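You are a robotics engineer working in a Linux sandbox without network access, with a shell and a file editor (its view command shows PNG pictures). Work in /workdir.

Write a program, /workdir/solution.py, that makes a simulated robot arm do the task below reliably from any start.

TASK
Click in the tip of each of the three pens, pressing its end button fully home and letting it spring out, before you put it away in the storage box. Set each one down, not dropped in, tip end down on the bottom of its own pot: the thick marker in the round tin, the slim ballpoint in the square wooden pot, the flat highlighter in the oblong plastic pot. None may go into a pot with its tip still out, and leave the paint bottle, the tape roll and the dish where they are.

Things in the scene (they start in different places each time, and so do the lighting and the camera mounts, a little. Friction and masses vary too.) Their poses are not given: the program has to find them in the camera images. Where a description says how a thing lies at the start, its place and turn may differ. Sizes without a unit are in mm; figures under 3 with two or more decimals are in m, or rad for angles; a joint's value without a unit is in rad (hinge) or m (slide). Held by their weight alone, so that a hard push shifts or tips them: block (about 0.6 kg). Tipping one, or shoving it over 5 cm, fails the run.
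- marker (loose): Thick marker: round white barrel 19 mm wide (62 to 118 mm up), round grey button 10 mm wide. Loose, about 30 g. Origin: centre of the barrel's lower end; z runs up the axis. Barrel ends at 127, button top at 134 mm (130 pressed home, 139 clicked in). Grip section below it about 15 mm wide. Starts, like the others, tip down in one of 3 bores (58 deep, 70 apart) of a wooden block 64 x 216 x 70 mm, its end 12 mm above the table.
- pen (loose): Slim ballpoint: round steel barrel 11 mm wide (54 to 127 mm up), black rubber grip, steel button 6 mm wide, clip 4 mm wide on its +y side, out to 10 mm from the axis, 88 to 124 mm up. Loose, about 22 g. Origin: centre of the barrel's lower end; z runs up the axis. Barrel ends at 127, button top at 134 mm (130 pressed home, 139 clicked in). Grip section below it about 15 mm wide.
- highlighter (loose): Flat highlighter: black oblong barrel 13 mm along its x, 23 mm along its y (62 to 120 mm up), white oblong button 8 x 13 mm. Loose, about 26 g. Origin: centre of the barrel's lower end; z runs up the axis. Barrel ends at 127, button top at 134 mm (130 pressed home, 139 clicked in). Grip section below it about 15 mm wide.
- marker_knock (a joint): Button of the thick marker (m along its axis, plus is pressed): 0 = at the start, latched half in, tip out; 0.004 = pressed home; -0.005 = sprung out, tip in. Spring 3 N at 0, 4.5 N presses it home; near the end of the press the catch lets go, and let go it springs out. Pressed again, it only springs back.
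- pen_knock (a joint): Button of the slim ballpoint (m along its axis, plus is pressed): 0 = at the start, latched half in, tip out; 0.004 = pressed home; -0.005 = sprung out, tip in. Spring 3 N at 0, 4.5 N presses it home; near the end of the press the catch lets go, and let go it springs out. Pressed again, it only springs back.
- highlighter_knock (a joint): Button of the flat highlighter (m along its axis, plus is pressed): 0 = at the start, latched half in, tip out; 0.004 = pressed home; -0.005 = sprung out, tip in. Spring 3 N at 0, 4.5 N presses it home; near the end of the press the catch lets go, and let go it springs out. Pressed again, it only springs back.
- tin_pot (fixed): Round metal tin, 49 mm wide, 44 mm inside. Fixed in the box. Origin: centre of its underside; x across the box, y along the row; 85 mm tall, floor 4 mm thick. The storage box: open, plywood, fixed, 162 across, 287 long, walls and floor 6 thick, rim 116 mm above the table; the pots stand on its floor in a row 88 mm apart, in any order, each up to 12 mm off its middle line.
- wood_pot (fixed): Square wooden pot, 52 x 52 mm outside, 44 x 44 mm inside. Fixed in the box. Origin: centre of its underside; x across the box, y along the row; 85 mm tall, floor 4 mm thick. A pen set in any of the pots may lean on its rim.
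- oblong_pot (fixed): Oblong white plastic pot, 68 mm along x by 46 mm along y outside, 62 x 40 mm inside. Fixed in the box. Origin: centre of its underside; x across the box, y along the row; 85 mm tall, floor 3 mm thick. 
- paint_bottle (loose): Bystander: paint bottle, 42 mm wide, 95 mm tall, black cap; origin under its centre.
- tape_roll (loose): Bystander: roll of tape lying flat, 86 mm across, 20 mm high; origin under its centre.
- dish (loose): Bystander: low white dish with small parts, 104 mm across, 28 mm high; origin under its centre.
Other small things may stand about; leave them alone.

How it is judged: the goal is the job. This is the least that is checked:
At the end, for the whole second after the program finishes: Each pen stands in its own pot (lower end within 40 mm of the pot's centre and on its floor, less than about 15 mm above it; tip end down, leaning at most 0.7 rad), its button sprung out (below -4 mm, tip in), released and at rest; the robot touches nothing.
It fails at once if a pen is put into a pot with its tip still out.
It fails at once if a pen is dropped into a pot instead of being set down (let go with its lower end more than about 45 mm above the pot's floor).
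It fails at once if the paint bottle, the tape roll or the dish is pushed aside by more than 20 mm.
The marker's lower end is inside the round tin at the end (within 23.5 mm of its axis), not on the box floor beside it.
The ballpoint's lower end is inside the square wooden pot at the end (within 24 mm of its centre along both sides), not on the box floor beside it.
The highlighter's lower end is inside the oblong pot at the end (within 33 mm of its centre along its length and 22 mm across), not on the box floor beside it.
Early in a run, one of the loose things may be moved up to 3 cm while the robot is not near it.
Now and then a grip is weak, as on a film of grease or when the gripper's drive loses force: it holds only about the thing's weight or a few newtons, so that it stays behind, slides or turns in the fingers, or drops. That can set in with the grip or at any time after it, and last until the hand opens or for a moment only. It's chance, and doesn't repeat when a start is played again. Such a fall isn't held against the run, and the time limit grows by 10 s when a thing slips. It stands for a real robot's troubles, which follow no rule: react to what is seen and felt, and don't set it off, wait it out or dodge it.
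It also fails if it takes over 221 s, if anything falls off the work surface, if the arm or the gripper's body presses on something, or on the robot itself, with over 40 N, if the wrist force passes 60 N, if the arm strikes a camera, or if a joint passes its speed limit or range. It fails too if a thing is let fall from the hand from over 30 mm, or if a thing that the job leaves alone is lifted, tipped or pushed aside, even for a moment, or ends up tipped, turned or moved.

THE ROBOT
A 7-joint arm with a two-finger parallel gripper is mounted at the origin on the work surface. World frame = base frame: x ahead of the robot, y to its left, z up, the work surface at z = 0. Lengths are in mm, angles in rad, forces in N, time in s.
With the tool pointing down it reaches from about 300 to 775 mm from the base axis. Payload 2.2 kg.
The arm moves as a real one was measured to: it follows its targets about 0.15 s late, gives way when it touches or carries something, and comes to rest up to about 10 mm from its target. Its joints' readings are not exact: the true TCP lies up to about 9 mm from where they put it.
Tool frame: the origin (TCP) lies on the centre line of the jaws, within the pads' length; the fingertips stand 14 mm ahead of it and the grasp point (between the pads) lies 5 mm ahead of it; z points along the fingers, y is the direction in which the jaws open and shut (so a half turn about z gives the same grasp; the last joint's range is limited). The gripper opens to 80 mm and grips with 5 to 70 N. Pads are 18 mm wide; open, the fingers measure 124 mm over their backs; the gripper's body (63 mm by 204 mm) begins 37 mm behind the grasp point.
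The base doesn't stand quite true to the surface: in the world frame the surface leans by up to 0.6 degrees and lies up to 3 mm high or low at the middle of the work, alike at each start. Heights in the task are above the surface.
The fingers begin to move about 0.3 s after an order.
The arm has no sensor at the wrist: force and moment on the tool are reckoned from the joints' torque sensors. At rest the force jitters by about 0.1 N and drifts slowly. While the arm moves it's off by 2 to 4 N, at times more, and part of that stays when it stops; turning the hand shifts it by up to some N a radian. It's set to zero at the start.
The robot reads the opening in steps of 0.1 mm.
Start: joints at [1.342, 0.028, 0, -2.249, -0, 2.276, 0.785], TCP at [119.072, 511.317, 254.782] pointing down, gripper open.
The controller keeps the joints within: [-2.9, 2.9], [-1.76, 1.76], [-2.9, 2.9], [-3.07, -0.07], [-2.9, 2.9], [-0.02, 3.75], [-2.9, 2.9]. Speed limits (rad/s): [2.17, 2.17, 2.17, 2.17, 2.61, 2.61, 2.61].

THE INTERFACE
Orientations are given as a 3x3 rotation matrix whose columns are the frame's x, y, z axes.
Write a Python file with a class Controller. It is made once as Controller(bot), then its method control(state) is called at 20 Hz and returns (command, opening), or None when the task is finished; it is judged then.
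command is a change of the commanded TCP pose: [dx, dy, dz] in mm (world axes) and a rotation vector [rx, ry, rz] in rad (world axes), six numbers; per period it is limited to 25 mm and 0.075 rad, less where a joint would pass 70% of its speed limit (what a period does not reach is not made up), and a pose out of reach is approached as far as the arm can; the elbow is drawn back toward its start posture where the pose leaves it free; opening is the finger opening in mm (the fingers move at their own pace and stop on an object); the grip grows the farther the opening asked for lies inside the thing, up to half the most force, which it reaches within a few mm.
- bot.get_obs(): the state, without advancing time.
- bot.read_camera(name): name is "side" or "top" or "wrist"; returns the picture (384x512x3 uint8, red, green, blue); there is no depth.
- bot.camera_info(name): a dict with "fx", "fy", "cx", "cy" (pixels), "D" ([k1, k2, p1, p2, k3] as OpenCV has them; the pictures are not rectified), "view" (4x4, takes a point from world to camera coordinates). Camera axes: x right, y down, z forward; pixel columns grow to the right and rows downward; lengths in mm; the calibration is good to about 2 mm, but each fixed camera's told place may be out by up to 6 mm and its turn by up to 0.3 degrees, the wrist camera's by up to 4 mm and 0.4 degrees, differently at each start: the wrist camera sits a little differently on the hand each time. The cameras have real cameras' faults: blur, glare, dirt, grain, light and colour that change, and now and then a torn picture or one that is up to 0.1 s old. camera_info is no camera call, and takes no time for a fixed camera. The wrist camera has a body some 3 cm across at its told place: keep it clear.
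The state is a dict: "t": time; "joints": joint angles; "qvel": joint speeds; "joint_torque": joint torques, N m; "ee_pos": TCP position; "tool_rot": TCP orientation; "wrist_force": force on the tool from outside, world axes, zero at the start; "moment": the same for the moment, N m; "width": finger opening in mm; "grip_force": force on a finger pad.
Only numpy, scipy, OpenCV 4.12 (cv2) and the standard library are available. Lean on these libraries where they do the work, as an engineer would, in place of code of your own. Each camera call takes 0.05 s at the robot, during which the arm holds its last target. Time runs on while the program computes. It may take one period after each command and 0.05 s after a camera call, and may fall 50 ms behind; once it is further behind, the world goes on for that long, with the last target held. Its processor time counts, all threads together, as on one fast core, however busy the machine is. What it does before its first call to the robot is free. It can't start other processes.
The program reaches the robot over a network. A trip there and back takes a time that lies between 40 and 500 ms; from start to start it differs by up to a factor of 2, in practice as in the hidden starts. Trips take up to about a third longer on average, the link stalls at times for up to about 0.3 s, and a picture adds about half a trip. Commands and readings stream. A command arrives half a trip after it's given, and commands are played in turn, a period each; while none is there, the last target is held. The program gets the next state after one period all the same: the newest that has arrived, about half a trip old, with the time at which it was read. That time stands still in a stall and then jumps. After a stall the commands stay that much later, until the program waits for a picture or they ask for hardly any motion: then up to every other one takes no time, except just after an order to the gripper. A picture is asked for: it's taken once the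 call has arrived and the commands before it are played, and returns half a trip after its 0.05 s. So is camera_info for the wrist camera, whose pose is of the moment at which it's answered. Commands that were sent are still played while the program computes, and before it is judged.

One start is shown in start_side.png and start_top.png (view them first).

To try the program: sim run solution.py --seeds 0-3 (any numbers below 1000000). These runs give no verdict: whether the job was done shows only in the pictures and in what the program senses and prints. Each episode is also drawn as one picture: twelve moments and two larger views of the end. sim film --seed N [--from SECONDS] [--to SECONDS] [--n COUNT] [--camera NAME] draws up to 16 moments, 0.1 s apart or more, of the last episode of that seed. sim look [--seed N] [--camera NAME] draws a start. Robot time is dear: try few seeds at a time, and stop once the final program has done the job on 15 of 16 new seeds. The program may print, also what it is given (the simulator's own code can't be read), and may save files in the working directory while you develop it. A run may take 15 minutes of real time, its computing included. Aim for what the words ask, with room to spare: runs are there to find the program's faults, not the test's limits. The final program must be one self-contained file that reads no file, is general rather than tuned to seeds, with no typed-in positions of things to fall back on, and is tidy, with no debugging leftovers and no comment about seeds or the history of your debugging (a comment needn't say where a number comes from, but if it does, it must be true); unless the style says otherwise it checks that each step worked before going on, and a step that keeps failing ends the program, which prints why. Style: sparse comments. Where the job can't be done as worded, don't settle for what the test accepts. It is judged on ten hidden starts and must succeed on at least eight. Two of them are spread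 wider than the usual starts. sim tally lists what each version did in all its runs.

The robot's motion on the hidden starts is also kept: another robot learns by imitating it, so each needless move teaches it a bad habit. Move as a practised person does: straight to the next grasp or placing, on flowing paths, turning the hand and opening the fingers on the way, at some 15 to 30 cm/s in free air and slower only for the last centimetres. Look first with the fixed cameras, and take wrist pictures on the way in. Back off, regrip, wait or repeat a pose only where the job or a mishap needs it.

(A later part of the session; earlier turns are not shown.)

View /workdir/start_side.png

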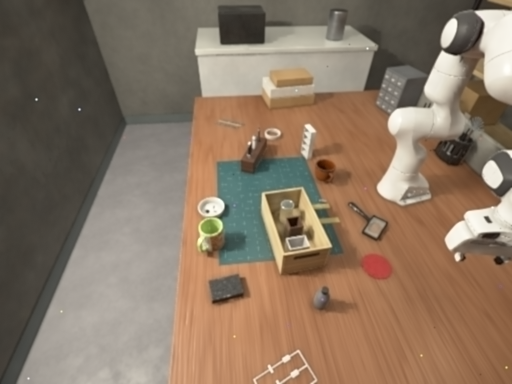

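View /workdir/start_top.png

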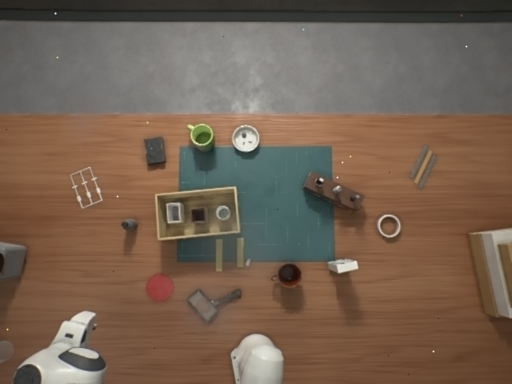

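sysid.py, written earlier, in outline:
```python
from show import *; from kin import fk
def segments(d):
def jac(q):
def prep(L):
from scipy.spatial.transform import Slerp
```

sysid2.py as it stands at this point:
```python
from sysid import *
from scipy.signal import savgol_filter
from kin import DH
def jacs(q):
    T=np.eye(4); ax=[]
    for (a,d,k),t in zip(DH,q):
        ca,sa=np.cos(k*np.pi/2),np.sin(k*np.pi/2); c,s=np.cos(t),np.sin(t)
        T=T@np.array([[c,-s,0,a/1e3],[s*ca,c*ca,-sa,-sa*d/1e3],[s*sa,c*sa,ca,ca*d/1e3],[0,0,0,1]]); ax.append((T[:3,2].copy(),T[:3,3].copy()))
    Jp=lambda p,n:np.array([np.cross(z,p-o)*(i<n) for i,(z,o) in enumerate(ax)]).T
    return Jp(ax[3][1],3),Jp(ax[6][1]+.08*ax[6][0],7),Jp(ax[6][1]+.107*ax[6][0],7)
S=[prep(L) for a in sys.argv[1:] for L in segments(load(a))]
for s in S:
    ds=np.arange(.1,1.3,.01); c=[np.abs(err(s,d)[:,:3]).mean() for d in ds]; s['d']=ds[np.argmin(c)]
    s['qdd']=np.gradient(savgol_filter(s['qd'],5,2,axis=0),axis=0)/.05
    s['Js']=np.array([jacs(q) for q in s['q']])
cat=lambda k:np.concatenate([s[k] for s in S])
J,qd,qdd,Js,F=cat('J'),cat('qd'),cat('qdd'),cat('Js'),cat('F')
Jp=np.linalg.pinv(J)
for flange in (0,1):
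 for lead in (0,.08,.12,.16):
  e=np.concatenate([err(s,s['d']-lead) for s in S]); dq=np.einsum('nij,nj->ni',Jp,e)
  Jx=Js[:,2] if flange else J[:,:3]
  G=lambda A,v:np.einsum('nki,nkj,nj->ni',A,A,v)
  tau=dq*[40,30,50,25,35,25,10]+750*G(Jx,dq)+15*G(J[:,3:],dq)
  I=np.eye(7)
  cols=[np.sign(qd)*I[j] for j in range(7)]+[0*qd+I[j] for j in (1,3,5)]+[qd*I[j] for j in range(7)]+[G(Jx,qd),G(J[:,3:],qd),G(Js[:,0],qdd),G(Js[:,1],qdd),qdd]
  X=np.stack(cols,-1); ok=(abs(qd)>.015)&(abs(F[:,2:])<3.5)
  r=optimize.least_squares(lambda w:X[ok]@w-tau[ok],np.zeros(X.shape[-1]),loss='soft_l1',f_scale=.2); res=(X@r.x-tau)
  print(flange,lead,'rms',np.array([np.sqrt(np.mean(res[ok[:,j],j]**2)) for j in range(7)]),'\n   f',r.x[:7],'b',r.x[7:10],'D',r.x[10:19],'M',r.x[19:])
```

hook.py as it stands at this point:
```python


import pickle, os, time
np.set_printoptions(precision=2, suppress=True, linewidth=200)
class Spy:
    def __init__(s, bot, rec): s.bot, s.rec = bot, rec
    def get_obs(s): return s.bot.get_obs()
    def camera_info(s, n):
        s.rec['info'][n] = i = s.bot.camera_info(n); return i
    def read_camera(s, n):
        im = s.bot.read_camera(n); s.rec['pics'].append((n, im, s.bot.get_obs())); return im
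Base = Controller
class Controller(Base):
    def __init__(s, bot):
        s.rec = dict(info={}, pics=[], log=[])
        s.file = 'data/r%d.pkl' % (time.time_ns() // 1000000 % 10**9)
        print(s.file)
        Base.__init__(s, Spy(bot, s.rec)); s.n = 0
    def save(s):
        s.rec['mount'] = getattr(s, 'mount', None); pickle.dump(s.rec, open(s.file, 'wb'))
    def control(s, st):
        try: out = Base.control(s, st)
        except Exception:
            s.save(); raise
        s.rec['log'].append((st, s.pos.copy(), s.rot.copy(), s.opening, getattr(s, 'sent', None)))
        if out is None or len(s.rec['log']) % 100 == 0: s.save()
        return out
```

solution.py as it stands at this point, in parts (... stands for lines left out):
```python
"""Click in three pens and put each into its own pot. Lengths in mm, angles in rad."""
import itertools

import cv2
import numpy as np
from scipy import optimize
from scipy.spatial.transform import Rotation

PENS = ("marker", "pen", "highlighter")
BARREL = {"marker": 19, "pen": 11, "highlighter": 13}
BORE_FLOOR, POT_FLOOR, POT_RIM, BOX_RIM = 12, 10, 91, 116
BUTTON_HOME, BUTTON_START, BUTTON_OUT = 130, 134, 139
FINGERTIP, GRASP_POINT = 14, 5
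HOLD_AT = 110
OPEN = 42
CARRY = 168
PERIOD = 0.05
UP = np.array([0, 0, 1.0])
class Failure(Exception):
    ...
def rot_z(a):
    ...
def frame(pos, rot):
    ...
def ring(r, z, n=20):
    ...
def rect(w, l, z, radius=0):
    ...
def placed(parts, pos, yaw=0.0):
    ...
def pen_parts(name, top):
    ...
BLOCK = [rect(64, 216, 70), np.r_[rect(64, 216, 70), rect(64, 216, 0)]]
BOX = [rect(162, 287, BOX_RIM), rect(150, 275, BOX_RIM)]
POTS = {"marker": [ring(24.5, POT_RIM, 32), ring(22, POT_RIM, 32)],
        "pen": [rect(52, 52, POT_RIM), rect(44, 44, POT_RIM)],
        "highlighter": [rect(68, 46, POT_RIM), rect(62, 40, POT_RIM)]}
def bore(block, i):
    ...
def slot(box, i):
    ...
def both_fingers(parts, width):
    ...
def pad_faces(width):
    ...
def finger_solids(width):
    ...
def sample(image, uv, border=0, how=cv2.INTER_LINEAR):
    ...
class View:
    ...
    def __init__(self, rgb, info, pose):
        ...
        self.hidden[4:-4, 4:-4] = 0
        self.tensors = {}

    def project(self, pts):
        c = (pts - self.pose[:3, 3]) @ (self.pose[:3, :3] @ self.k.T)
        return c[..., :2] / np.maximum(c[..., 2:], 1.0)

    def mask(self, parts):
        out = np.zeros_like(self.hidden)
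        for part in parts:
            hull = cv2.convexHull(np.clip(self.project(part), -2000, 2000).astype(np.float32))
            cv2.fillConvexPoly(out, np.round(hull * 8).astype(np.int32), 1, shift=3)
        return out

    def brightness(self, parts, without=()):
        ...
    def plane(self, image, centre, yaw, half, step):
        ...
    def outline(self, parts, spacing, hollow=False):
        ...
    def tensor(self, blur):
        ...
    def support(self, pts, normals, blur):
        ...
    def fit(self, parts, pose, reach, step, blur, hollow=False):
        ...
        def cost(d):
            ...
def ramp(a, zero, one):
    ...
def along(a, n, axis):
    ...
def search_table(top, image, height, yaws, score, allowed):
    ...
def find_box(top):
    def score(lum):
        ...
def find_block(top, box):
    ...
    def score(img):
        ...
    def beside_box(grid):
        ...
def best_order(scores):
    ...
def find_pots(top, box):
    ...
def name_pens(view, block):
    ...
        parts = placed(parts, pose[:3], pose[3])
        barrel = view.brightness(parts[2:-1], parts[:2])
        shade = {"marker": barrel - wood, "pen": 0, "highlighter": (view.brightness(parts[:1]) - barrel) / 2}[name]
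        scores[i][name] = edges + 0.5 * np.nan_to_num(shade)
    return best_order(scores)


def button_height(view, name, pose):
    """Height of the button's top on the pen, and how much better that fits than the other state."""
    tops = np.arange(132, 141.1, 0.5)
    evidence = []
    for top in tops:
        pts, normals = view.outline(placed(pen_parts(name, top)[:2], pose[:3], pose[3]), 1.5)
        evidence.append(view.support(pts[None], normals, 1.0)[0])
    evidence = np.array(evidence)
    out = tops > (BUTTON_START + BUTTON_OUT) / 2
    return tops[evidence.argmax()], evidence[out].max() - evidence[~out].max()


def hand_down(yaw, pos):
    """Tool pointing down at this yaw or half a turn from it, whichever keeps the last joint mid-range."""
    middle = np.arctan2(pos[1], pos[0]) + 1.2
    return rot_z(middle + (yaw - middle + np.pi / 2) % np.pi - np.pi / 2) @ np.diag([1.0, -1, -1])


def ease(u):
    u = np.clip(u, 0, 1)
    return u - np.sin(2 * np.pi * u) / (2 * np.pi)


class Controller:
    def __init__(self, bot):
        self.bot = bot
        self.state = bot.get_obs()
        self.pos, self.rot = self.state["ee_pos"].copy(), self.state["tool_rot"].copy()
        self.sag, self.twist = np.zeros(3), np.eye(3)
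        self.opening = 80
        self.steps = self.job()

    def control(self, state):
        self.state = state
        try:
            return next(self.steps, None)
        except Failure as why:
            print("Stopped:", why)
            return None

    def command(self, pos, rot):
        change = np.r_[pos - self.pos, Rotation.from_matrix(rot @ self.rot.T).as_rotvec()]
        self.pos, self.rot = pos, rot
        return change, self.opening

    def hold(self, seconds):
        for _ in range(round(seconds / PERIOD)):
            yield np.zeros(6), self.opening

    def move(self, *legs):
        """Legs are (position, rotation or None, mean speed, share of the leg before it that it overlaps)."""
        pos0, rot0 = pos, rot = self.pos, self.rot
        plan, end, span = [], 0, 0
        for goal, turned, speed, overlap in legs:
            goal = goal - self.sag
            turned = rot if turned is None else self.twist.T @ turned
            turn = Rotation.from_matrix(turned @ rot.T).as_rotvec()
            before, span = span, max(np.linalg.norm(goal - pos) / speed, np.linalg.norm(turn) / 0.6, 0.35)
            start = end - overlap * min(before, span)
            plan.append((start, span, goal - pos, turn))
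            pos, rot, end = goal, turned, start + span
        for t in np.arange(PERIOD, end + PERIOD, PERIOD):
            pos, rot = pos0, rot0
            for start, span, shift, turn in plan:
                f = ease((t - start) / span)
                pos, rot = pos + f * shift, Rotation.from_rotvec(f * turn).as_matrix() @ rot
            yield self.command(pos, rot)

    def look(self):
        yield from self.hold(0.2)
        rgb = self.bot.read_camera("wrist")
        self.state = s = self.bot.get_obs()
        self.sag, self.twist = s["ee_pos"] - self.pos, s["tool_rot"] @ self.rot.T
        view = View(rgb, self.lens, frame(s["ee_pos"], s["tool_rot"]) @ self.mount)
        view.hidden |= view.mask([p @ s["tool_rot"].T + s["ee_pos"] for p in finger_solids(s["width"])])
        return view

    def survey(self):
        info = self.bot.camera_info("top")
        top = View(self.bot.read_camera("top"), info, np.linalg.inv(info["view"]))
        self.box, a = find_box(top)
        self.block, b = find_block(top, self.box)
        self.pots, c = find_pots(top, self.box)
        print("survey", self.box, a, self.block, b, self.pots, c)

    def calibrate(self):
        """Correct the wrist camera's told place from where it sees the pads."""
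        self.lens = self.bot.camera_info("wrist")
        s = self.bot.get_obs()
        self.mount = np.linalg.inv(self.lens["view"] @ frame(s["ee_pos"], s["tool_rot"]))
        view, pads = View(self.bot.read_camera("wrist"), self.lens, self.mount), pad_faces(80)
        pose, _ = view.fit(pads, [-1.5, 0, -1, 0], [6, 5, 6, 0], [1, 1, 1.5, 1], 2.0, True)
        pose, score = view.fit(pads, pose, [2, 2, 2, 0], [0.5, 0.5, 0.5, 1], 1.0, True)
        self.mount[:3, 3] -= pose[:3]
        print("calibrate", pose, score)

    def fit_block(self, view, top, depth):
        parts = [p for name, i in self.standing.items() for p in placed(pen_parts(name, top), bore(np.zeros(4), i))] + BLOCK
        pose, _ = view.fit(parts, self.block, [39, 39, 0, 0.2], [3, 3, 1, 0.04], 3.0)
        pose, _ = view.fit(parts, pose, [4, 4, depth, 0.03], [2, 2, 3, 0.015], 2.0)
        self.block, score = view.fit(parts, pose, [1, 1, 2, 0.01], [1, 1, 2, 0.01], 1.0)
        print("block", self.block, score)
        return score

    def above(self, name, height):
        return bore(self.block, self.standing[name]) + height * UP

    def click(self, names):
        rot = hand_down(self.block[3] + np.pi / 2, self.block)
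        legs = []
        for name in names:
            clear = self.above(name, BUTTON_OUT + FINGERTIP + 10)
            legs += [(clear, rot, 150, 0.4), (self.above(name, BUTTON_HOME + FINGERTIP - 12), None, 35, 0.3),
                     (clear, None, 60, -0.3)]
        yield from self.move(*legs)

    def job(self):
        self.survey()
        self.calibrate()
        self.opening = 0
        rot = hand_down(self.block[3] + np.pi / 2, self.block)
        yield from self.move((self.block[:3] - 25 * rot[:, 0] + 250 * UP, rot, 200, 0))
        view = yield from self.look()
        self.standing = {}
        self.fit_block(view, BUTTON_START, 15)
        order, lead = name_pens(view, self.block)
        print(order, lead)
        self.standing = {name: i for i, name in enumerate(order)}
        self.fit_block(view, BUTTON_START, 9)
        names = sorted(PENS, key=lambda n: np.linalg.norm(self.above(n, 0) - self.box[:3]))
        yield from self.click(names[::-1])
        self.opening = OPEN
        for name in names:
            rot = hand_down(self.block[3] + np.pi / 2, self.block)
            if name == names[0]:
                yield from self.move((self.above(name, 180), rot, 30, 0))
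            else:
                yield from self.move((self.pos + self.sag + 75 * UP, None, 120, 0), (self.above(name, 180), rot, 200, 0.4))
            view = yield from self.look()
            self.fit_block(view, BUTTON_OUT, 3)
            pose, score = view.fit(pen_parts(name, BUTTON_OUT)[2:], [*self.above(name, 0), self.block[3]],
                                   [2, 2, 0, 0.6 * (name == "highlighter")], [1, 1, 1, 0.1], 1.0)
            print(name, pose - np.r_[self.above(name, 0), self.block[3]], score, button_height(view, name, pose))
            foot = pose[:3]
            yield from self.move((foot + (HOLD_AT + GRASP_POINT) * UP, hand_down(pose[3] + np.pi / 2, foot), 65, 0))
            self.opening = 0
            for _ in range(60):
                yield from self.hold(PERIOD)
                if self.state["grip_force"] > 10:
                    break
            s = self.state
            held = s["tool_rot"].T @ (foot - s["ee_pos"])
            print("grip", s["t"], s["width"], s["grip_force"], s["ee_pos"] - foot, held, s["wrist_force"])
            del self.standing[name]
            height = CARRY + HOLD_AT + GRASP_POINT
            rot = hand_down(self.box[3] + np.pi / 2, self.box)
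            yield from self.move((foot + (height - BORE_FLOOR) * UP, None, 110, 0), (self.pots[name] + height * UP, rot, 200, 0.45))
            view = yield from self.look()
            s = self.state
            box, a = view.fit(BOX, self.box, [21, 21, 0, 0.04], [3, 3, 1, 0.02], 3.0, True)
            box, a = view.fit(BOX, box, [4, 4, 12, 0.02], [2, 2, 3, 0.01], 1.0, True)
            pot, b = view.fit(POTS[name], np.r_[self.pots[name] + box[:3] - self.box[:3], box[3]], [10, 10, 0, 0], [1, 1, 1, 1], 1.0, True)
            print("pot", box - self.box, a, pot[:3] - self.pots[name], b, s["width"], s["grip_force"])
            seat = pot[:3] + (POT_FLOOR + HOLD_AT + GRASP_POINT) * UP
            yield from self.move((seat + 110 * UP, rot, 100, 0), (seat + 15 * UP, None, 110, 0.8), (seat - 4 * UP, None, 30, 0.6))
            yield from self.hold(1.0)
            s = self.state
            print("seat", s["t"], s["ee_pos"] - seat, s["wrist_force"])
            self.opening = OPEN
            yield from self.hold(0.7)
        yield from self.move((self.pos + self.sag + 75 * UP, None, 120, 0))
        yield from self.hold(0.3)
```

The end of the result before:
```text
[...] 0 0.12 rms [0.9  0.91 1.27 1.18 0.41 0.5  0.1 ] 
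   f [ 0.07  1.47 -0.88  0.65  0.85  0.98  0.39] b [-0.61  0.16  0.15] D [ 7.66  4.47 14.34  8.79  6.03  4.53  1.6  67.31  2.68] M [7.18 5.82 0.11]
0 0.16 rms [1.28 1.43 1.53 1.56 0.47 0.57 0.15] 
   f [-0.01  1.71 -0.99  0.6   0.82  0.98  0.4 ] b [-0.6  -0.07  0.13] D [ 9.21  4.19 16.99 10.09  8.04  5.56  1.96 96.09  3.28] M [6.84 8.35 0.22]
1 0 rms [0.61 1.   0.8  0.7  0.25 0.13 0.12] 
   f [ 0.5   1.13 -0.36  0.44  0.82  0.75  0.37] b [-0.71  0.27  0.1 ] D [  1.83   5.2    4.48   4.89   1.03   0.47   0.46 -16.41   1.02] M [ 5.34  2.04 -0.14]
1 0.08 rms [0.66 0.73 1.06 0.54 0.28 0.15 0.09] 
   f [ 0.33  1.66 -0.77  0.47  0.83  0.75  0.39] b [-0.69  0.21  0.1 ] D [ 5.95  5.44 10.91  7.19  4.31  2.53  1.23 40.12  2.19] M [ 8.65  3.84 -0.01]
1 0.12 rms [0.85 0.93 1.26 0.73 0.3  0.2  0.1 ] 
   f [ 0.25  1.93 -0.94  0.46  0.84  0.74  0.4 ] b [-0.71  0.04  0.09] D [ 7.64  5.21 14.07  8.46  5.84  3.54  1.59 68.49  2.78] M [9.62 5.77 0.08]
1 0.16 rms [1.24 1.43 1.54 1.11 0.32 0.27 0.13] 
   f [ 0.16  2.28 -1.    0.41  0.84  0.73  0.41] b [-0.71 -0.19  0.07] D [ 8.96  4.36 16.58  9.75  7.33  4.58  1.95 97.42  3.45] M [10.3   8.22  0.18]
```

```bash
cd /workdir; python3 - <<'E'
s=open('sysid2.py').read()
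s=s[:s.index('for flange in')]+'''
N=np.array([np.linalg.svd(j)[2][-1] for j in J]); Jx=Js[:,2]; Kq=np.array([40,30,50,25,35,25,10])
G=lambda A,v:np.einsum('nki,nkj,nj->ni',A,A,v)
ok=(abs(qd)>.015)&(abs(F[:,2:])<3.5)
ok&=(np.convolve(F[:,2]>3.5,np.ones(9),'same')==0)[:,None]
def res(w):
    e=np.concatenate([err(s,s['d']-l) for s,l in zip(S,w[26:])]); dq=np.einsum('nij,nj->ni',Jp,e)
    tau=dq*Kq+w[21]*750*G(Jx,dq)+w[22]*15*G(J[:,3:],dq)
    m=w[:7]*np.sign(qd)+w[7:14]*qd+qd*[4,6,5,5,3,2,1]+37*G(Jx,qd)+2*G(J[:,3:],qd)+w[14]*G(Js[:,0],qdd)+w[15]*G(Js[:,1],qdd)+w[16]*qdd*[1,1,1,1,0,0,0]+w[17]*qdd*[0,0,0,0,1,1,1]
    m[:,[1,3,5]]+=w[18:21]; m[:,[0,2,4]]+=w[23:26]
    r=(m-tau)*ok; n=N*Kq*ok
    return r-n*((r*n).sum(1)/((n*n).sum(1)+1))[:,None]
w0=np.r_[np.ones(7)*.6,np.zeros(7),6,4,0,0,0,0,0,1,1,0,0,0,[.08]*len(S)]
r=optimize.least_squares(lambda w:np.r_[res(w)[ok],(w[7:14])*1],w0,loss='soft_l1',f_scale=.2,x_scale='jac'); w=r.x; R=res(w)
print('rms',np.array([np.sqrt(np.mean(R[ok[:,j],j]**2)) for j in range(7)]),'\\nf',w[:7],'visc',w[7:14],'M',w[14:18],'b246',w[18:21],'K',w[21:23],'b135',w[23:26],'lead',w[26:])
'''
open('sysid2.py','w').write(s)
E
python3 sysid2.py -1
```

```text
rms [0.37 0.49 0.3  0.42 0.09 0.13 0.08] 
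f [0.96 1.43 0.64 0.52 0.91 0.75 0.35] visc [ 3.93 -0.31 -0.06  2.02  0.66  0.67  0.34] M [ 8.54  3.62 -0.06  0.1 ] b246 [-0.56  0.05  0.07] K [0.77 0.75] b135 [-0.25 -0.26 -0.08] lead [0.1  0.12 0.09 0.09 0.1  0.1  0.1  0.12]
```

```bash
cd /workdir; cat > t7.py <<'E'
from sysid import *
d=load('-1'); q0=np.array([1.342,0.028,0,-2.249,0,2.276,0.785])
S=[prep(L) for L in segments(d)]
for wt in (1,):
 for k in (0,.3,.5,.7,1,1.5,2,3):
  E=[]
  for s in S:
    q=s['q'][0].copy(); Q=[]
    for i in range(len(s['t'])):
        j=max(i-1,0); dx=np.r_[(s['P'][i]-s['P'][j])/1e3,(s['R'][i]*s['R'][j].inv()).as_rotvec()]
        J=jac(q); Jp=np.linalg.pinv(J); q=q+Jp@dx+(np.eye(7)-Jp@J)@(q0-q)*k*.05; Q.append(q)
    Q=np.array(Q); E.append(np.stack([np.interp(s['t']-.55,s['tc'],Q[:,j]) for j in range(7)],1)-s['q'])
  print(k,np.concatenate(E).std(0)*1000)
for l in d['log'][::15][:45]: print(round(l[0]['t'],1),l[0]['joints'],l[0]['qvel'])
E
python3 t7.py
```

```text
0 [129.88  21.29 129.79  21.87  41.18  27.88  32.67]
0.3 [131.27  24.45 134.1   21.89  52.58  28.    38.11]
0.5 [151.73  26.43 154.39  21.92  59.67  28.    42.43]
0.7 [166.11  27.45 168.31  21.94  64.17  27.9   45.2 ]
1 [180.08  28.08 181.64  21.95  68.2   27.75  47.66]
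1.5 [193.06  28.33 193.91  21.96  71.59  27.61  49.66]
2 [199.97  28.37 200.4   21.97  73.26  27.58  50.59]
3 [206.34  28.37 206.32  21.98  74.72  27.65  51.35]
0.0 [ 1.34  0.03  0.   -2.25  0.    2.28  0.79] [ 0.  0. -0. -0.  0. -0. -0.]
2.6 [ 1.34  0.03 -0.   -2.25  0.    2.28  0.78] [-0.03  0.   -0.05 -0.03 -0.    0.   -0.06]
3.4 [ 1.15 -0.1  -0.2  -2.41 -0.02  2.28  0.27] [-0.42 -0.17 -0.41 -0.17 -0.08  0.03 -1.09]
4.1 [ 0.89 -0.08 -0.38 -2.38 -0.04  2.3  -0.38] [-0.16  0.15  0.    0.13  0.   -0.   -0.32]
5.6 [ 0.81 -0.05 -0.3  -2.36 -0.03  2.31 -0.43] [-0.01  0.17  0.19  0.01  0.15  0.18 -0.  ]
6.3 [ 0.81  0.23 -0.17 -2.24  0.06  2.46 -0.38] [-0.03  0.04  0.01 -0.    0.01  0.04  0.  ]
7.0 [ 0.78  0.25 -0.13 -2.24  0.06  2.5  -0.38] [-0.04  0.    0.04  0.    0.    0.   -0.  ]
7.8 [ 0.65  0.17 -0.14 -2.31  0.06  2.48 -0.48] [-0.01 -0.09  0.   -0.09 -0.    0.   -0.04]
8.6 [ 0.64  0.18 -0.11 -2.34  0.06  2.52 -0.48] [-0.04 -0.    0.04 -0.   -0.    0.    0.  ]
9.3 [ 0.56  0.14 -0.12 -2.36  0.06  2.51 -0.54] [-0.43 -0.11 -0.19 -0.2   0.    0.   -0.54]
10.1 [ 0.51  0.14 -0.11 -2.4   0.06  2.54 -0.61] [-0.02  0.01  0.02 -0.   -0.    0.08 -0.  ]
10.8 [ 0.49  0.12 -0.09 -2.4   0.06  2.53 -0.61] [-0.03 -0.13  0.02  0.   -0.01 -0.08 -0.  ]
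12.2 [ 0.46  0.07 -0.07 -2.39  0.05  2.48 -0.61] [-0.  0. -0.  0. -0.  0. -0.]
12.9 [ 0.46  0.13 -0.06 -2.42  0.03  2.52 -0.61] [-0.01  0.3   0.01 -0.03 -0.06  0.26  0.04]
13.7 [ 0.45  0.19 -0.06 -2.42  0.02  2.57 -0.59] [-0.01  0.    0.01  0.   -0.    0.01  0.  ]
14.5 [ 0.44  0.19 -0.05 -2.41  0.02  2.57 -0.59] [-0.01 -0.    0.01  0.03 -0.   -0.    0.  ]
15.2 [ 0.43 -0.06 -0.04 -2.34  0.01  2.29 -0.59] [-0.05 -0.28  0.    0.11 -0.02 -0.4   0.  ]
16.0 [ 0.27 -0.12 -0.16 -2.34 -0.03  2.21 -0.7 ] [-0.4  -0.01 -0.34 -0.   -0.06 -0.   -0.41]
16.7 [-0.04  0.05 -0.36 -2.14 -0.02  2.21 -1.01] [-0.36  0.46 -0.07  0.49  0.18 -0.   -0.31]
18.1 [-0.21  0.2  -0.3  -1.95  0.04  2.16 -1.09] [-0. -0.  0. -0.  0.  0.  0.]
18.9 [-0.29  0.38 -0.22 -1.98  0.09  2.3  -1.13] [-0.11  0.33  0.14 -0.06  0.07  0.4  -0.04]
19.6 [-0.35  0.46 -0.16 -1.99  0.1   2.41 -1.14] [-0.05 -0.    0.05  0.    0.   -0.   -0.  ]
20.3 [-0.39  0.46 -0.12 -1.99  0.1   2.41 -1.14] [-0.04 -0.    0.04  0.   -0.02  0.   -0.  ]
21.1 [-0.42  0.46 -0.09 -1.99  0.09  2.42 -1.14] [-0.04 -0.    0.03  0.   -0.02  0.    0.  ]
21.8 [-0.43  0.33 -0.08 -1.97  0.07  2.31 -1.13] [-0.01 -0.07  0.04 -0.07 -0.02 -0.05  0.03]
22.6 [-0.35  0.2   0.04 -2.18  0.04  2.33 -1.01] [ 0.31 -0.36  0.24 -0.53 -0.02  0.16  0.33]
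23.4 [-0.03  0.04  0.27 -2.42  0.04  2.42 -0.67] [ 0.44 -0.    0.25  0.   -0.    0.05  0.46]
24.1 [ 0.18  0.09  0.33 -2.35  0.01  2.43 -0.47] [ 0.1   0.07 -0.02  0.07 -0.02 -0.    0.06]
25.5 [ 0.26  0.1   0.26 -2.34  0.01  2.43 -0.45] [ 0.1   0.09 -0.1   0.   -0.02  0.03  0.15]
26.2 [ 0.35  0.25  0.16 -2.34 -0.06  2.57 -0.23] [ 0.08  0.02 -0.08  0.03  0.    0.01  0.08]
27.0 [ 0.39  0.25  0.13 -2.33 -0.06  2.57 -0.22] [ 0.05 -0.   -0.04  0.    0.    0.   -0.  ]
27.7 [ 0.42  0.24  0.1  -2.32 -0.06  2.56 -0.22] [ 0.01 -0.2  -0.02  0.06 -0.   -0.15  0.  ]
28.5 [ 0.43 -0.02  0.08 -2.25 -0.04  2.25 -0.23] [-0.   -0.13 -0.09  0.01  0.01 -0.17 -0.08]
29.2 [ 0.33 -0.12 -0.09 -2.35 -0.04  2.23 -0.45] [-0.34 -0.17 -0.34 -0.17 -0.   -0.   -0.54]
30.0 [ 0.02 -0.07 -0.35 -2.28 -0.04  2.23 -0.92] [-0.41  0.42 -0.23  0.44  0.06 -0.   -0.59]
30.7 [-0.24  0.24 -0.39 -1.92  0.08  2.18 -1.21] [-0.24  0.23  0.1   0.31  0.06 -0.11 -0.12]
32.1 [-0.35  0.28 -0.29 -1.85  0.09  2.15 -1.23] [-0.04  0.    0.04  0.    0.   -0.    0.  ]
32.8 [-0.46  0.5  -0.2  -1.89  0.1   2.33 -1.28] [-0.1   0.22  0.11 -0.02  0.01  0.26 -0.01]
33.6 [-0.51  0.53 -0.15 -1.89  0.11  2.37 -1.28] [-0.05 -0.    0.05  0.   -0.    0.01  0.  ]
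34.3 [-0.54  0.53 -0.11 -1.89  0.09  2.38 -1.28] [-0.04 -0.    0.04  0.   -0.03  0.   -0.  ]
35.1 [-0.57  0.53 -0.09 -1.89  0.08  2.38 -1.28] [-0.02  0.    0.03  0.   -0.02  0.   -0.  ]
35.8 [-0.57  0.4  -0.07 -1.89  0.06  2.27 -1.26] [ 0.   -0.    0.08 -0.07 -0.03 -0.    0.05]
36.6 [-0.49  0.23  0.03 -2.15  0.03  2.32 -1.14] [ 0.28 -0.39  0.2  -0.58 -0.02  0.18  0.31]
37.3 [-0.18 -0.    0.26 -2.46  0.03  2.42 -0.78] [ 0.5  -0.08  0.34 -0.09 -0.    0.06  0.6 ]
38.1 [ 0.14  0.08  0.4  -2.36 -0.    2.43 -0.41] [ 0.33  0.27 -0.    0.29 -0.14  0.    0.32]
```

```bash
cd /workdir; python3 - <<'E'
s=open('solution.py').read()
s=s[:s.index('def button_height')]
s=s.replace("import itertools\n","import copy\nimport itertools\nfrom collections import namedtuple\n")
s=s.replace('''    def mask(self, parts):''','''    def within(self, other):
        """The same view, with coordinates taken in another frame."""
        view = copy.copy(self)
        view.pose = np.linalg.inv(other) @ self.pose
        return view

    def mask(self, parts):''')
s+='''def hand_down(yaw, pos):
    """Tool pointing down at this yaw or half a turn from it, whichever keeps the last joint mid-range."""
    middle = np.arctan2(pos[1], pos[0]) + 1.2
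    return rot_z(middle + (yaw - middle + np.pi / 2) % np.pi - np.pi / 2) @ np.diag([1.0, -1, -1])


def turn_between(a, b):
    return Rotation.from_matrix(b @ a.T).as_rotvec()


def turned(rot, turn):
    return Rotation.from_rotvec(turn).as_matrix() @ rot


# Speed in mm/s, overlap with the leg before in s, downward push at the end in N.
Leg = namedtuple("Leg", "pos rot speed overlap push", defaults=(None, 280, 0.0, 0.0))


class Arm:
    """Blended paths, led by a model of the arm's springs and friction so that it stays on them."""

    LINKS = ((0, 0.333, 0), (0, 0, -1), (0, 0.316, 1), (0.0825, 0, 1), (-0.0825, 0.384, -1), (0, 0, 1), (0.088, 0, 1))
    JOINT_SPRING = np.diag([40, 30, 50, 25, 35, 25, 10])
    JOINT_DAMPER = np.diag([7, 6, 5, 7, 3.6, 2.6, 1.3])
    FRICTION = np.array([0.9, 1.35, 0.65, 0.55, 0.9, 0.75, 0.35])

    def __init__(self, state):
        self.pos, self.rot = state["ee_pos"].copy(), state["tool_rot"].copy()
        self.sent = self.pos, self.rot
        self.joints, self.rates, self.rub = state["joints"].copy(), np.zeros(7), np.zeros(7)
        self.sag, self.push, self.velocity = np.zeros(6), 0.0, np.zeros(6)
        self.opening = 80

    def jacobians(self):
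        """Of the TCP, the flange and the elbow, in metres."""
        link, axes, origins = np.eye(4), [], []
        for (a, d, twist), q in zip(self.LINKS, self.joints):
            tip = Rotation.from_rotvec([twist * np.pi / 2, 0, 0]).as_matrix()
            link = link @ frame([a, 0, 0] + d * tip[:, 2], tip @ rot_z(q))
            axes.append(link[:3, 2])
            origins.append(link[:3, 3])
        axes, origins = np.array(axes), np.array(origins)
        tcp, flange, elbow = (np.cross(axes, p - origins).T for p in
                              (origins[6] + 0.2056 * axes[6], origins[6] + 0.107 * axes[6], origins[3]))
        return np.r_[tcp, axes.T], flange, elbow * (np.arange(7) < 3)

    def step(self, change):
        self.velocity = change
        self.pos, self.rot = self.pos + change[:3], turned(self.rot, change[3:])
        jac, flange, elbow = self.jacobians()
        to_mm = np.array([1000, 1000, 1000, 1, 1, 1])
        drift = -0.65 * PERIOD * self.joints * (np.arange(7) == 2)
        rates = (drift + np.linalg.pinv(jac) @ (change / to_mm - jac @ drift)) / PERIOD
        self.joints = self.joints + rates * PERIOD
        self.rub = np.clip(self.rub + rates * PERIOD / 0.003, -1, 1)
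        shift, spin = flange.T @ flange, jac[3:].T @ jac[3:]
        torque = (self.FRICTION * self.rub + (self.JOINT_DAMPER + 37 * shift + 2 * spin) @ rates - self.push * jac[2]
                  + (8 * elbow.T @ elbow + 3.5 * shift) @ (rates - self.rates) / PERIOD)
        self.rates = rates
        lead = to_mm * (jac @ np.linalg.solve(self.JOINT_SPRING + 580 * shift + 11.5 * spin, torque)) - self.sag
        move, turn = self.pos + lead[:3] - self.sent[0], turn_between(self.sent[1], turned(self.rot, lead[3:]))
        move, turn = (v * min(1, most / (np.linalg.norm(v) + 1e-9)) for v, most in ((move, 22), (turn, 0.065)))
        self.sent = self.sent[0] + move, turned(self.sent[1], turn)
        return np.r_[move, turn], self.opening

    def resync(self, state):
        """At rest: take up the measured pose, and put the difference down to sag."""
        error = np.r_[state["ee_pos"] - self.pos, turn_between(self.rot, state["tool_rot"])]
        self.pos, self.rot = self.pos + 0.7 * error[:3], turned(self.rot, 0.7 * error[3:])
        self.sag = self.sag + 0.7 * error
        self.joints = state["joints"].copy()

    def hold(self, seconds):
        for _ in range(round(seconds / PERIOD)):
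            yield self.step(np.zeros(6))

    def brake(self):
        for change in np.outer(np.linspace(1, 0, 8)[1:], self.velocity):
            yield self.step(change)

    def move(self, *legs, opening=None, early=0.3):
        """Run the legs; a new opening is ordered so many seconds before the end."""
        pos, rot, push, end, plan = self.pos, self.rot, self.push, 0, []
        for leg in legs:
            goal = rot if leg.rot is None else leg.rot
            turn = turn_between(rot, goal)
            length = np.linalg.norm(leg.pos - pos)
            cruise = max(length / leg.speed, np.linalg.norm(turn) / 0.9)
            ramp_up = np.sin(np.linspace(0, np.pi, 12 if length > 50 else 8)[1:-1])
            share = np.convolve(np.ones(int(cruise / PERIOD) + 1), ramp_up)
            start = max(end - round(leg.overlap / PERIOD), 0)
            plan.append((start, share / share.sum(), np.r_[leg.pos - pos, turn, leg.push - push]))
            pos, rot, push, end = leg.pos, goal, leg.push, max(end, start + len(share))
        changes = np.zeros((end, 7))
        for start, share, total in plan:
            changes[start:start + len(share)] += np.outer(share, total)
        for i, change in enumerate(changes):
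            if opening is not None and (end - i) * PERIOD <= early:
                self.opening = opening
            self.push += change[6]
            yield self.step(change[:6])


class Controller:
    def __init__(self, bot):
        self.bot = bot
        self.state = bot.get_obs()
        self.arm = Arm(self.state)
        self.felt = []
        self.steps = self.job()

    def control(self, state):
        self.state = state
        self.felt.append([*state["ee_pos"], state["grip_force"], state["wrist_force"][2]])
        try:
            return next(self.steps, None)
        except Failure as why:
            print("Stopped:", why)
            return None

    def wait(self, done, seconds):
        for _ in range(round(seconds / PERIOD)):
            if done(self.state):
                return True
            yield from self.arm.hold(PERIOD)
        return False

    def look(self):
        yield from self.arm.hold(0.15)
        rgb = self.bot.read_camera("wrist")
        self.state = s = self.bot.get_obs()
        print("look", round(s["t"], 1), s["ee_pos"] - self.arm.pos, 1000 * turn_between(self.arm.rot, s["tool_rot"]), self.arm.sag[:3])
        self.arm.resync(s)
        view = View(rgb, self.lens, frame(s["ee_pos"], s["tool_rot"]) @ self.mount)
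        view.hidden |= view.mask([p @ s["tool_rot"].T + s["ee_pos"] for p in finger_solids(s["width"])])
        return view

    def survey(self):
        info = self.bot.camera_info("top")
        top = View(self.bot.read_camera("top"), info, np.linalg.inv(info["view"]))
        self.bot.read_camera("side"), self.bot.camera_info("side")
        self.box, a = find_box(top)
        self.block, b = find_block(top, self.box)
        self.pots, c = find_pots(top, self.box)
        print("survey", self.box, round(a, 2), self.block, round(b, 2), list(self.pots), round(c, 2))

    def calibrate(self):
        """Correct the wrist camera's told place from where it sees the pads."""
        self.lens = self.bot.camera_info("wrist")
        s = self.bot.get_obs()
        self.mount = np.linalg.inv(self.lens["view"] @ frame(s["ee_pos"], s["tool_rot"]))
        view, pads = View(self.bot.read_camera("wrist"), self.lens, self.mount), pad_faces(80)
        pose, _ = view.fit(pads, [-1.5, 0, -1, 0], [6, 5, 6, 0], [1, 1, 1.5, 1], 2.0, True)
        pose, score = view.fit(pads, pose, [2, 2, 2, 0], [0.5, 0.5, 0.5, 1], 1.0, True)
        self.mount[:3, 3] -= pose[:3]
        print("calibrate", pose, round(score, 2))

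    def fit_block(self, view, top, depth):
        parts = [p for name, i in self.standing.items() for p in placed(pen_parts(name, top), bore(np.zeros(4), i))] + BLOCK
        pose, _ = view.fit(parts, self.block, [39, 39, 0, 0.2], [3, 3, 1, 0.04], 3.0)
        pose, _ = view.fit(parts, pose, [4, 4, depth, 0.03], [2, 2, 3, 0.015], 2.0)
        self.block, score = view.fit(parts, pose, [1, 1, 2, 0.01], [1, 1, 2, 0.01], 1.0)
        print("block", self.block, round(score, 2))
        return score

    def above(self, name, height):
        return bore(self.block, self.standing[name]) + height * UP

    def click(self, names):
        rot = hand_down(self.block[3] + np.pi / 2, self.block)
        legs = []
        for name in names:
            home = self.above(name, BUTTON_HOME + FINGERTIP)
            legs += [Leg(home + 22 * UP, rot, 200, 0.2), Leg(home, None, 50, 0.2), Leg(home - UP, None, 50, 0.2, 11),
                     Leg(home, None, 50, -0.1), Leg(home + 22 * UP, None, 40, 0.2)]
        self.felt = []
        yield from self.arm.move(*legs, Leg(self.above(names[-1], 178), None, 80, 0.3), opening=OPEN)
        yield from self.wait(lambda s: s["ee_pos"][2] > home[2] + 12 and s["width"] > 1, 1.5)
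        for name in names:
            felt = np.array(self.felt)
            felt[:, :3] -= self.above(name, BUTTON_HOME + FINGERTIP)
            felt = felt[(np.hypot(felt[:, 0], felt[:, 1]) < 20) & (felt[:, 2] < 13)]
            k = felt[:, 2].argmin()
            print(name, felt[k], felt[:, 4].max(), felt[:, :2].min(0), felt[:, :2].max(0), " ".join("%.1f:%.1f" % (z - felt[k, 2], f) for z, f in felt[:, 2:4] if z > felt[k, 2] + 1))

    def job(self):
        arm = self.arm
        self.calibrate()
        self.survey()
        arm.opening = 0
        rot = hand_down(self.block[3] + np.pi / 2, self.block)
        yield from arm.move(Leg(self.block[:3] - 20 * rot[:, 0] + 245 * UP, rot))
        view = yield from self.look()
        self.standing = {}
        self.fit_block(view, BUTTON_START, 15)
        order, lead = name_pens(view, self.block)
        print(order, round(lead, 2))
        self.standing = {name: i for i, name in enumerate(order)}
        self.fit_block(view, BUTTON_START, 9)
        names = sorted(PENS, key=lambda n: np.linalg.norm(self.above(n, 0) - self.box[:3]))
        yield from self.click(names[::-1])
        for name in names:
            rot = hand_down(self.block[3] + np.pi / 2, self.block)
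            if name != names[0]:
                yield from arm.move(Leg(arm.pos + 90 * UP, None, 200), Leg(self.above(name, 182), rot, 280, 0.45))
            view = yield from self.look()
            self.fit_block(view, BUTTON_OUT, 3)
            pose, score = view.fit(pen_parts(name, BUTTON_OUT), [*self.above(name, 0), self.block[3]],
                                   [2, 2, 0, 0.6 * (name == "highlighter")], [1, 1, 1, 0.1], 1.0)
            print(name, pose - np.r_[self.above(name, 0), self.block[3]], round(score, 2))
            foot = pose[:3]
            yield from arm.move(Leg(foot + (HOLD_AT + GRASP_POINT) * UP, hand_down(pose[3] + np.pi / 2, foot), 100), opening=0, early=0.15)
            yield from self.wait(lambda s: s["grip_force"] > 10, 2)
            s = self.state
            held = s["tool_rot"].T @ (foot - s["ee_pos"])
            print("grip", round(s["t"], 1), round(s["width"], 1), round(s["grip_force"]), s["ee_pos"] - foot, held, s["wrist_force"])
            del self.standing[name]
            height = CARRY + HOLD_AT + GRASP_POINT
            rot = hand_down(self.box[3] + np.pi / 2, self.box)
            yield from arm.move(Leg(foot + (height - BORE_FLOOR) * UP, None, 160), Leg(self.pots[name] + height * UP, rot, 280, 0.55))
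            view = yield from self.look()
            s = self.state
            box, a = view.fit(BOX, self.box, [21, 21, 0, 0.04], [3, 3, 1, 0.02], 3.0, True)
            box, a = view.fit(BOX, box, [4, 4, 12, 0.02], [2, 2, 3, 0.01], 1.0, True)
            pot, b = view.fit(POTS[name], np.r_[self.pots[name] + box[:3] - self.box[:3], box[3]], [10, 10, 0, 0], [1, 1, 1, 1], 1.0, True)
            print("pot", box - self.box, round(a, 2), pot[:3] - self.pots[name], round(b, 2), round(s["width"], 1), round(s["grip_force"]), s["wrist_force"])
            seat = pot[:3] + (POT_FLOOR + HOLD_AT + GRASP_POINT) * UP
            yield from arm.move(Leg(seat + 120 * UP, rot, 160), Leg(seat + 12 * UP, None, 160, 0.45), Leg(seat - 2 * UP, None, 40, 0.3, 4))
            yield from self.wait(lambda now: now["wrist_force"][2] > s["wrist_force"][2] + 3 and now["ee_pos"][2] < seat[2] + 10, 1.5)
            s = self.state
            print("seat", round(s["t"], 1), s["ee_pos"] - seat, s["wrist_force"], round(s["width"], 1), round(s["grip_force"]))
            arm.opening = OPEN
            yield from arm.move(Leg(arm.pos + 2 * UP))
            yield from self.wait(lambda s: s["width"] > BARREL[name] + 5, 2)
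        yield from arm.move(Leg(arm.pos + 90 * UP, None, 200))
'''
open('solution.py','w').write(s)
h=open('hook.py').read()
h=h.replace("(st, s.pos.copy(), s.rot.copy(), s.opening, getattr(s, 'sent', None))","(st, s.arm.pos.copy(), s.arm.rot.copy(), s.arm.opening, s.arm.sent)")
open('hook.py','w').write(h)
E
cat solution.py hook.py > dev.py; sim run dev.py --seeds 3-5
```

```text
seed 3: ran (50.24 s, 1.21 s of it while the program computed)
  peaks (forces smoothed over 0.04 s; joint_speed as a share of its limit): {'wrist_N': 15.85, 'joint_speed': 0.33}
  printed:
    data/r221829101.pkl
    calibrate [-0.31 -0.19 -3.31  0.  ] 0.69
    survey [ 531.36 -288.47    0.     -0.22] 0.13 [434.46 261.65   0.     0.17] 1.1 ['highlighter', 'marker', 'pen'] 0.59
    look 5.0 [ 2.43  0.86 -2.69] [-0.11 -0.37  9.11] [0. 0. 0.]
    block [443.9  257.45   3.18   0.18] 0.71
    ('marker', 'highlighter', 'pen') 0.63
    block [443.78 258.34   3.84   0.18] 0.65
    pen [-1.45 -0.58  0.49 10.06 17.32] 17.31884917690362 [-1.66 -0.61] [0.1  0.93] 10.6:0.0 6.3:0.0 4.0:2.0 2.9:1.9 2.5:2.4 2.0:3.4 1.4:5.0 1.3:1.8 2.3:1.7 5.1:1.4 8.0:1.1 9.0:1.0 12.5:0.0
    highlighter [-1.64 -1.27 -0.01  7.22 13.47] 13.512055800967477 [-2.73 -1.36] [-1.01 -0.  ] 11.3:0.0 7.7:0.0 4.6:1.6 2.7:4.3 2.3:2.0 1.9:2.1 1.7:1.7 3.3:1.5 5.1:1.3 8.8:1.0 11.7:0.0
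    marker [-2.18 -0.77 -0.59  5.74 10.35] 14.121402045687422 [-2.4  -1.56] [-0.87  0.26] 12.1:0.0 8.1:0.0 6.0:0.0 3.2:2.8 2.5:2.6 2.4:2.6 2.2:3.3 1.7:4.9 1.2:6.4 1.5:1.7 2.1:1.7 4.6:1.4 9.9:0.2 12.6:0.0
    look 13.6 [-1.93  0.    3.01] [ 1.85  3.34 -8.57] [ 1.7   0.6  -1.88]
    block [443.16 259.14   3.07   0.18] 0.66
    marker [0.11 0.09 0.   0.  ] 0.75
    grip 15.7 18.3 35 [ -0.12  -0.15 112.89] [  0.15   0.15 112.89] [ 0.33 -0.6   0.05]
    look 19.5 [ 1.92 -0.51 -3.31] [6.03 3.84 0.23] [0.35 0.6  0.23]
    pot [-5.34  2.2   1.29  0.01] 0.77 [-5.1  -6.9   1.29] 0.56 18.1 35 [-0.33 -1.27 -1.52]
    seat 21.3 [-2.99  1.9  -3.04] [-0.35 -0.21  7.38] 18.1 35
    look 25.7 [-0.65  1.33 -0.05] [-5.8  -0.28 -5.98] [ 1.69  0.24 -2.09]
    block [444.   258.67   4.08   0.18] 0.6
    highlighter [-0.87  0.35  0.   -0.25] 0.55
    grip 27.8 12.8 35 [ -1.31  -0.22 115.02] [  0.26   1.04 115.02] [-0.98 -2.36 -0.97]
    look 32.2 [ 0.72 -1.84 -1.25] [4.74 3.6  8.87] [ 1.24  1.17 -2.12]
    pot [-9.54 -6.38  0.19  0.02] 0.72 [ -8.24 -11.21   0.19] 0.63 12.8 35 [ 0.02  0.36 -1.85]
    seat 34.0 [-2.68  2.47 -0.85] [-1.53 -0.08  7.65] 12.8 35
    look 39.0 [-0.56  1.83  0.3 ] [-8.85 -2.19 -7.  ] [ 1.74 -0.11 -3.  ]
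    block [444.29 259.06   3.57   0.18] 0.6
    pen [-0.23  0.1   0.    0.  ] 0.5
    grip 41.1 10.5 12 [ -1.7   -0.37 115.29] [ -0.32   1.54 115.29] [-0.21 -0.11  0.09]
    look 45.1 [ 0.86 -0.41  0.01] [ 8.64 -0.46  1.66] [ 1.35  1.16 -2.79]
    pot [-4.72 -3.31  1.77  0.01] 0.76 [-4.04 -4.3   1.77] 0.56 10.1 35 [-1.15 -0.95 -1.49]
    seat 46.9 [-2.84  0.65 -1.27] [-1.13 -0.7   6.28] 10.1 35
seed 4: ran (50.19 s, 1.22 s of it while the program computed)
  peaks (forces smoothed over 0.04 s; joint_speed as a share of its limit): {'wrist_N': 15.5, 'joint_speed': 0.45}
  printed:
    data/r221829102.pkl
    calibrate [-0.76 -0.56  1.59  0.  ] 0.66
    survey [572.09 255.61   0.    -0.22] 0.13 [687.12 -89.91   0.    -0.17] 1.07 ['highlighter', 'pen', 'marker'] 0.63
    look 7.1 [ 3.54 -0.16 -3.24] [-1.6   9.5  -2.45] [0. 0. 0.]
    block [ 695.07 -103.89    4.69   -0.17] 0.77
    ('highlighter', 'marker', 'pen') 0.2
    block [ 695.15 -103.75    4.09   -0.17] 0.69
    highlighter [-3.5   0.31 -0.72  7.59 16.14] 18.837072045658143 [-3.72 -0.  ] [-2.34  1.79] 12.1:0.0 8.3:0.0 5.3:1.6 3.7:2.5 3.2:2.6 3.1:2.4 2.5:3.9 1.8:5.6 1.3:3.8 1.2:0.2 1.8:0.0 3.0:0.0 4.7:0.0 7.9:0.0 9.8:0.0 13.0:0.0
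    marker [-3.66  0.54 -0.3   6.77 14.74] 14.741710498548692 [-4.13  0.33] [-2.14  1.44] 10.6:0.0 9.1:0.0 4.9:1.6 3.4:1.7 3.0:2.2 2.7:2.3 1.9:4.4 1.4:5.8 1.1:6.5 2.3:1.7 3.8:1.5 6.4:1.2 10.9:0.0
    pen [-3.68  0.91 -0.07 11.41 20.23] 20.22566814550775 [-3.68  0.74] [-1.85  2.37] 11.2:0.0 7.5:0.0 5.0:1.6 4.0:1.8 3.4:2.6 3.1:2.9 2.5:4.7 2.1:5.6 1.7:6.4 1.2:1.9 1.2:2.1 2.4:1.7 4.1:1.5 7.3:1.2 10.7:0.0 13.0:0.0
    look 15.7 [-3.03  1.04  3.39] [-0.31 -4.34 -3.42] [ 2.48 -0.11 -2.27]
    block [ 697.78 -102.32    4.85   -0.18] 0.56
    pen [0.74 0.61 0.   0.  ] 0.52
    grip 17.9 10.1 35 [ -0.71  -1.09 114.24] [  1.31  -0.07 114.24] [1.74 0.63 0.92]
    look 21.1 [-0.29  0.02 -1.78] [-5.69 -3.45 -3.4 ] [0.35 0.62 0.1 ]
    pot [ 6.87 -9.66  6.31  0.03] 0.73 [ 6.81 -9.27  6.31] 0.6 10.1 35 [-0.67  0.65  0.21]
    seat 23.0 [-1.1  -0.65 -2.09] [0.58 0.58 7.  ] 10.1 35
    look 26.9 [ 1.65  0.23 -0.34] [10.06  1.31  8.24] [ 0.15  0.63 -1.14]
    block [ 696.61 -102.04    5.03   -0.17] 0.64
    marker [0.05 0.25 0.   0.  ] 0.58
    grip 29.0 18.3 35 [ -1.83   0.12 114.89] [  0.38   1.58 114.89] [1.45 0.49 0.41]
    look 32.8 [-0.31 -0.38 -0.55] [-5.96 -2.6  -6.85] [ 1.3   0.79 -1.38]
    pot [ 8.33 -9.72  6.94  0.03] 0.66 [ 9.47 -5.29  6.94] 0.68 18.3 35 [0.66 1.16 0.03]
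    seat 34.6 [-2.26 -0.65 -0.05] [0.83 0.56 9.23] 18.3 35
    look 39.1 [0.61 0.94 0.3 ] [8.07 1.63 8.45] [ 1.09  0.52 -1.77]
    block [ 695.68 -100.98    4.66   -0.17] 0.63
    highlighter [-0.01 -0.5   0.    0.02] 0.51
    grip 41.4 12.8 34 [ -2.51  -0.01 115.86] [  0.61   2.41 115.86] [ 1.41 -0.37  0.2 ]
    look 44.9 [-1.77 -0.55 -0.21] [-8.82  0.36 -8.88] [ 1.52  1.18 -1.56]
    pot [  5.42 -10.39   4.61   0.02] 0.74 [ 7.69 -7.23  4.61] 0.71 12.8 34 [ 1.09  0.42 -0.16]
    seat 46.7 [-1.03 -0.22  0.05] [1.91 1.31 7.71] 12.8 35
seed 5: ran (50.5 s, 1.24 s of it while the program computed)
  peaks (forces smoothed over 0.04 s; joint_speed as a share of its limit): {'wrist_N': 25.63, 'joint_speed': 0.47}
  printed:
    data/r221829101.pkl
    calibrate [1.75 0.3  0.28 0.  ] 0.7
    survey [ 658.9  -199.57    0.     -0.26] 0.08 [417.36 280.56   0.    -0.17] 1.17 ['marker', 'highlighter', 'pen'] 0.51
    look 4.8 [ 2.6   1.27 -2.34] [ 0.51 -2.75  5.51] [0. 0. 0.]
    block [420.03 275.74   0.31  -0.19] 0.83
    ('pen', 'highlighter', 'marker') 0.59
    block [420.08 277.31   1.86  -0.19] 0.72
    marker [-0.52 -0.5   2.77  9.23 18.52] 21.10199680936039 [-1.15 -0.5 ] [0.32 0.82] 8.8:0.0 5.5:0.9 3.3:4.0 2.7:1.7 1.9:3.1 1.3:4.6 1.5:1.8 2.9:1.6 4.8:1.4 7.3:1.2 10.2:0.5
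    highlighter [-1.97 -1.65  1.78  8.21 18.57] 18.603330890093947 [-3.29 -2.51] [-1.53 -0.71] 9.4:0.0 5.7:0.0 2.8:4.9 2.4:1.8 2.0:2.3 1.4:3.3 1.2:1.9 2.9:1.6 4.4:1.4 8.0:1.1 10.6:0.0
    pen [-2.12 -0.87  0.74  7.77 16.05] 16.293371095386906 [-3.   -2.92] [-1.52 -0.35] 10.7:0.0 7.0:0.0 3.8:1.8 2.4:2.1 2.1:2.4 1.8:3.3 1.5:3.9 1.5:1.8 3.4:1.5 6.0:1.3 8.9:1.0 10.7:0.0 12.1:0.0
    look 13.3 [-1.99 -0.42  2.78] [ 0.74  4.36 -5.85] [ 1.82  0.89 -1.64]
    block [419.48 278.56   2.4   -0.18] 0.62
    pen [ 2.57 -0.69  0.    0.  ] 0.38
    grip 15.4 10.1 35 [ -0.12  -0.1  112.78] [  0.15   0.18 112.78] [-1.06 -0.78  3.24]
    look 19.0 [ 3.42 -0.55 -2.54] [-0.14  5.66  2.29] [0.43 0.59 0.3 ]
    pot [  0.08 -14.2    5.26  -0.01] 0.73 [ -3.11 -17.64   5.26] 0.62 10.1 35 [ 0.05 -0.42  0.67]
    seat 20.8 [-4.73  0.79 -4.22] [ 0.48 -0.82  8.  ] 10.1 35
    look 25.0 [-2.95 -0.19  0.62] [-4.5  -4.56 -9.96] [ 2.82  0.21 -1.47]
    block [421.31 276.78   4.21  -0.19] 0.67
    highlighter [-0.44 -0.7   0.   -0.03] 0.61
    grip 27.1 12.8 35 [ -0.98   0.88 114.27] [ -1.     1.27 114.27] [ 1.52 -0.42  1.29]
    look 31.1 [ 2.42 -0.11 -1.27] [4.45 4.52 9.18] [ 0.75  0.07 -1.04]
    pot [ 2.95  1.24  4.06 -0.01] 0.81 [4.2  0.89 4.06] 0.47 12.8 35 [ 0.66  0.04 -0.25]
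    seat 34.2 [-2.68 -0.61 16.51] [-2.27 -0.97 24.3 ] 12.8 35
    look 39.0 [-1.38  0.82 -0.38] [-2.55 -3.55 -9.56] [ 2.45 -0.   -1.93]
    block [422.19 275.84   3.79  -0.19] 0.64
    marker [ 1.18 -2.03  0.    0.  ] 0.73
    grip 41.0 18.3 35 [ -1.73  -0.04 115.12] [  0.08   1.73 115.12] [ 0.49 -1.3   2.3 ]
    look 45.4 [ 1.52 -0.78 -0.51] [ 3.78  4.29 10.96] [ 1.48  0.57 -2.2 ]
    pot [ -3.04 -14.5    2.87  -0.01] 0.78 [ -1.31 -14.86   2.87] 0.59 18.1 35 [ 0.07 -0.44 -0.34]
    seat 47.2 [-4.25  1.73 -1.48] [-0.06 -0.19  9.18] 18.3 35
seed 3 drawn, picture: /workdir/pics/film_7_3.png
seed 4 drawn, picture: /workdir/pics/film_7_4.png
seed 5 drawn, picture: /workdir/pics/film_7_5.png
3 run
```

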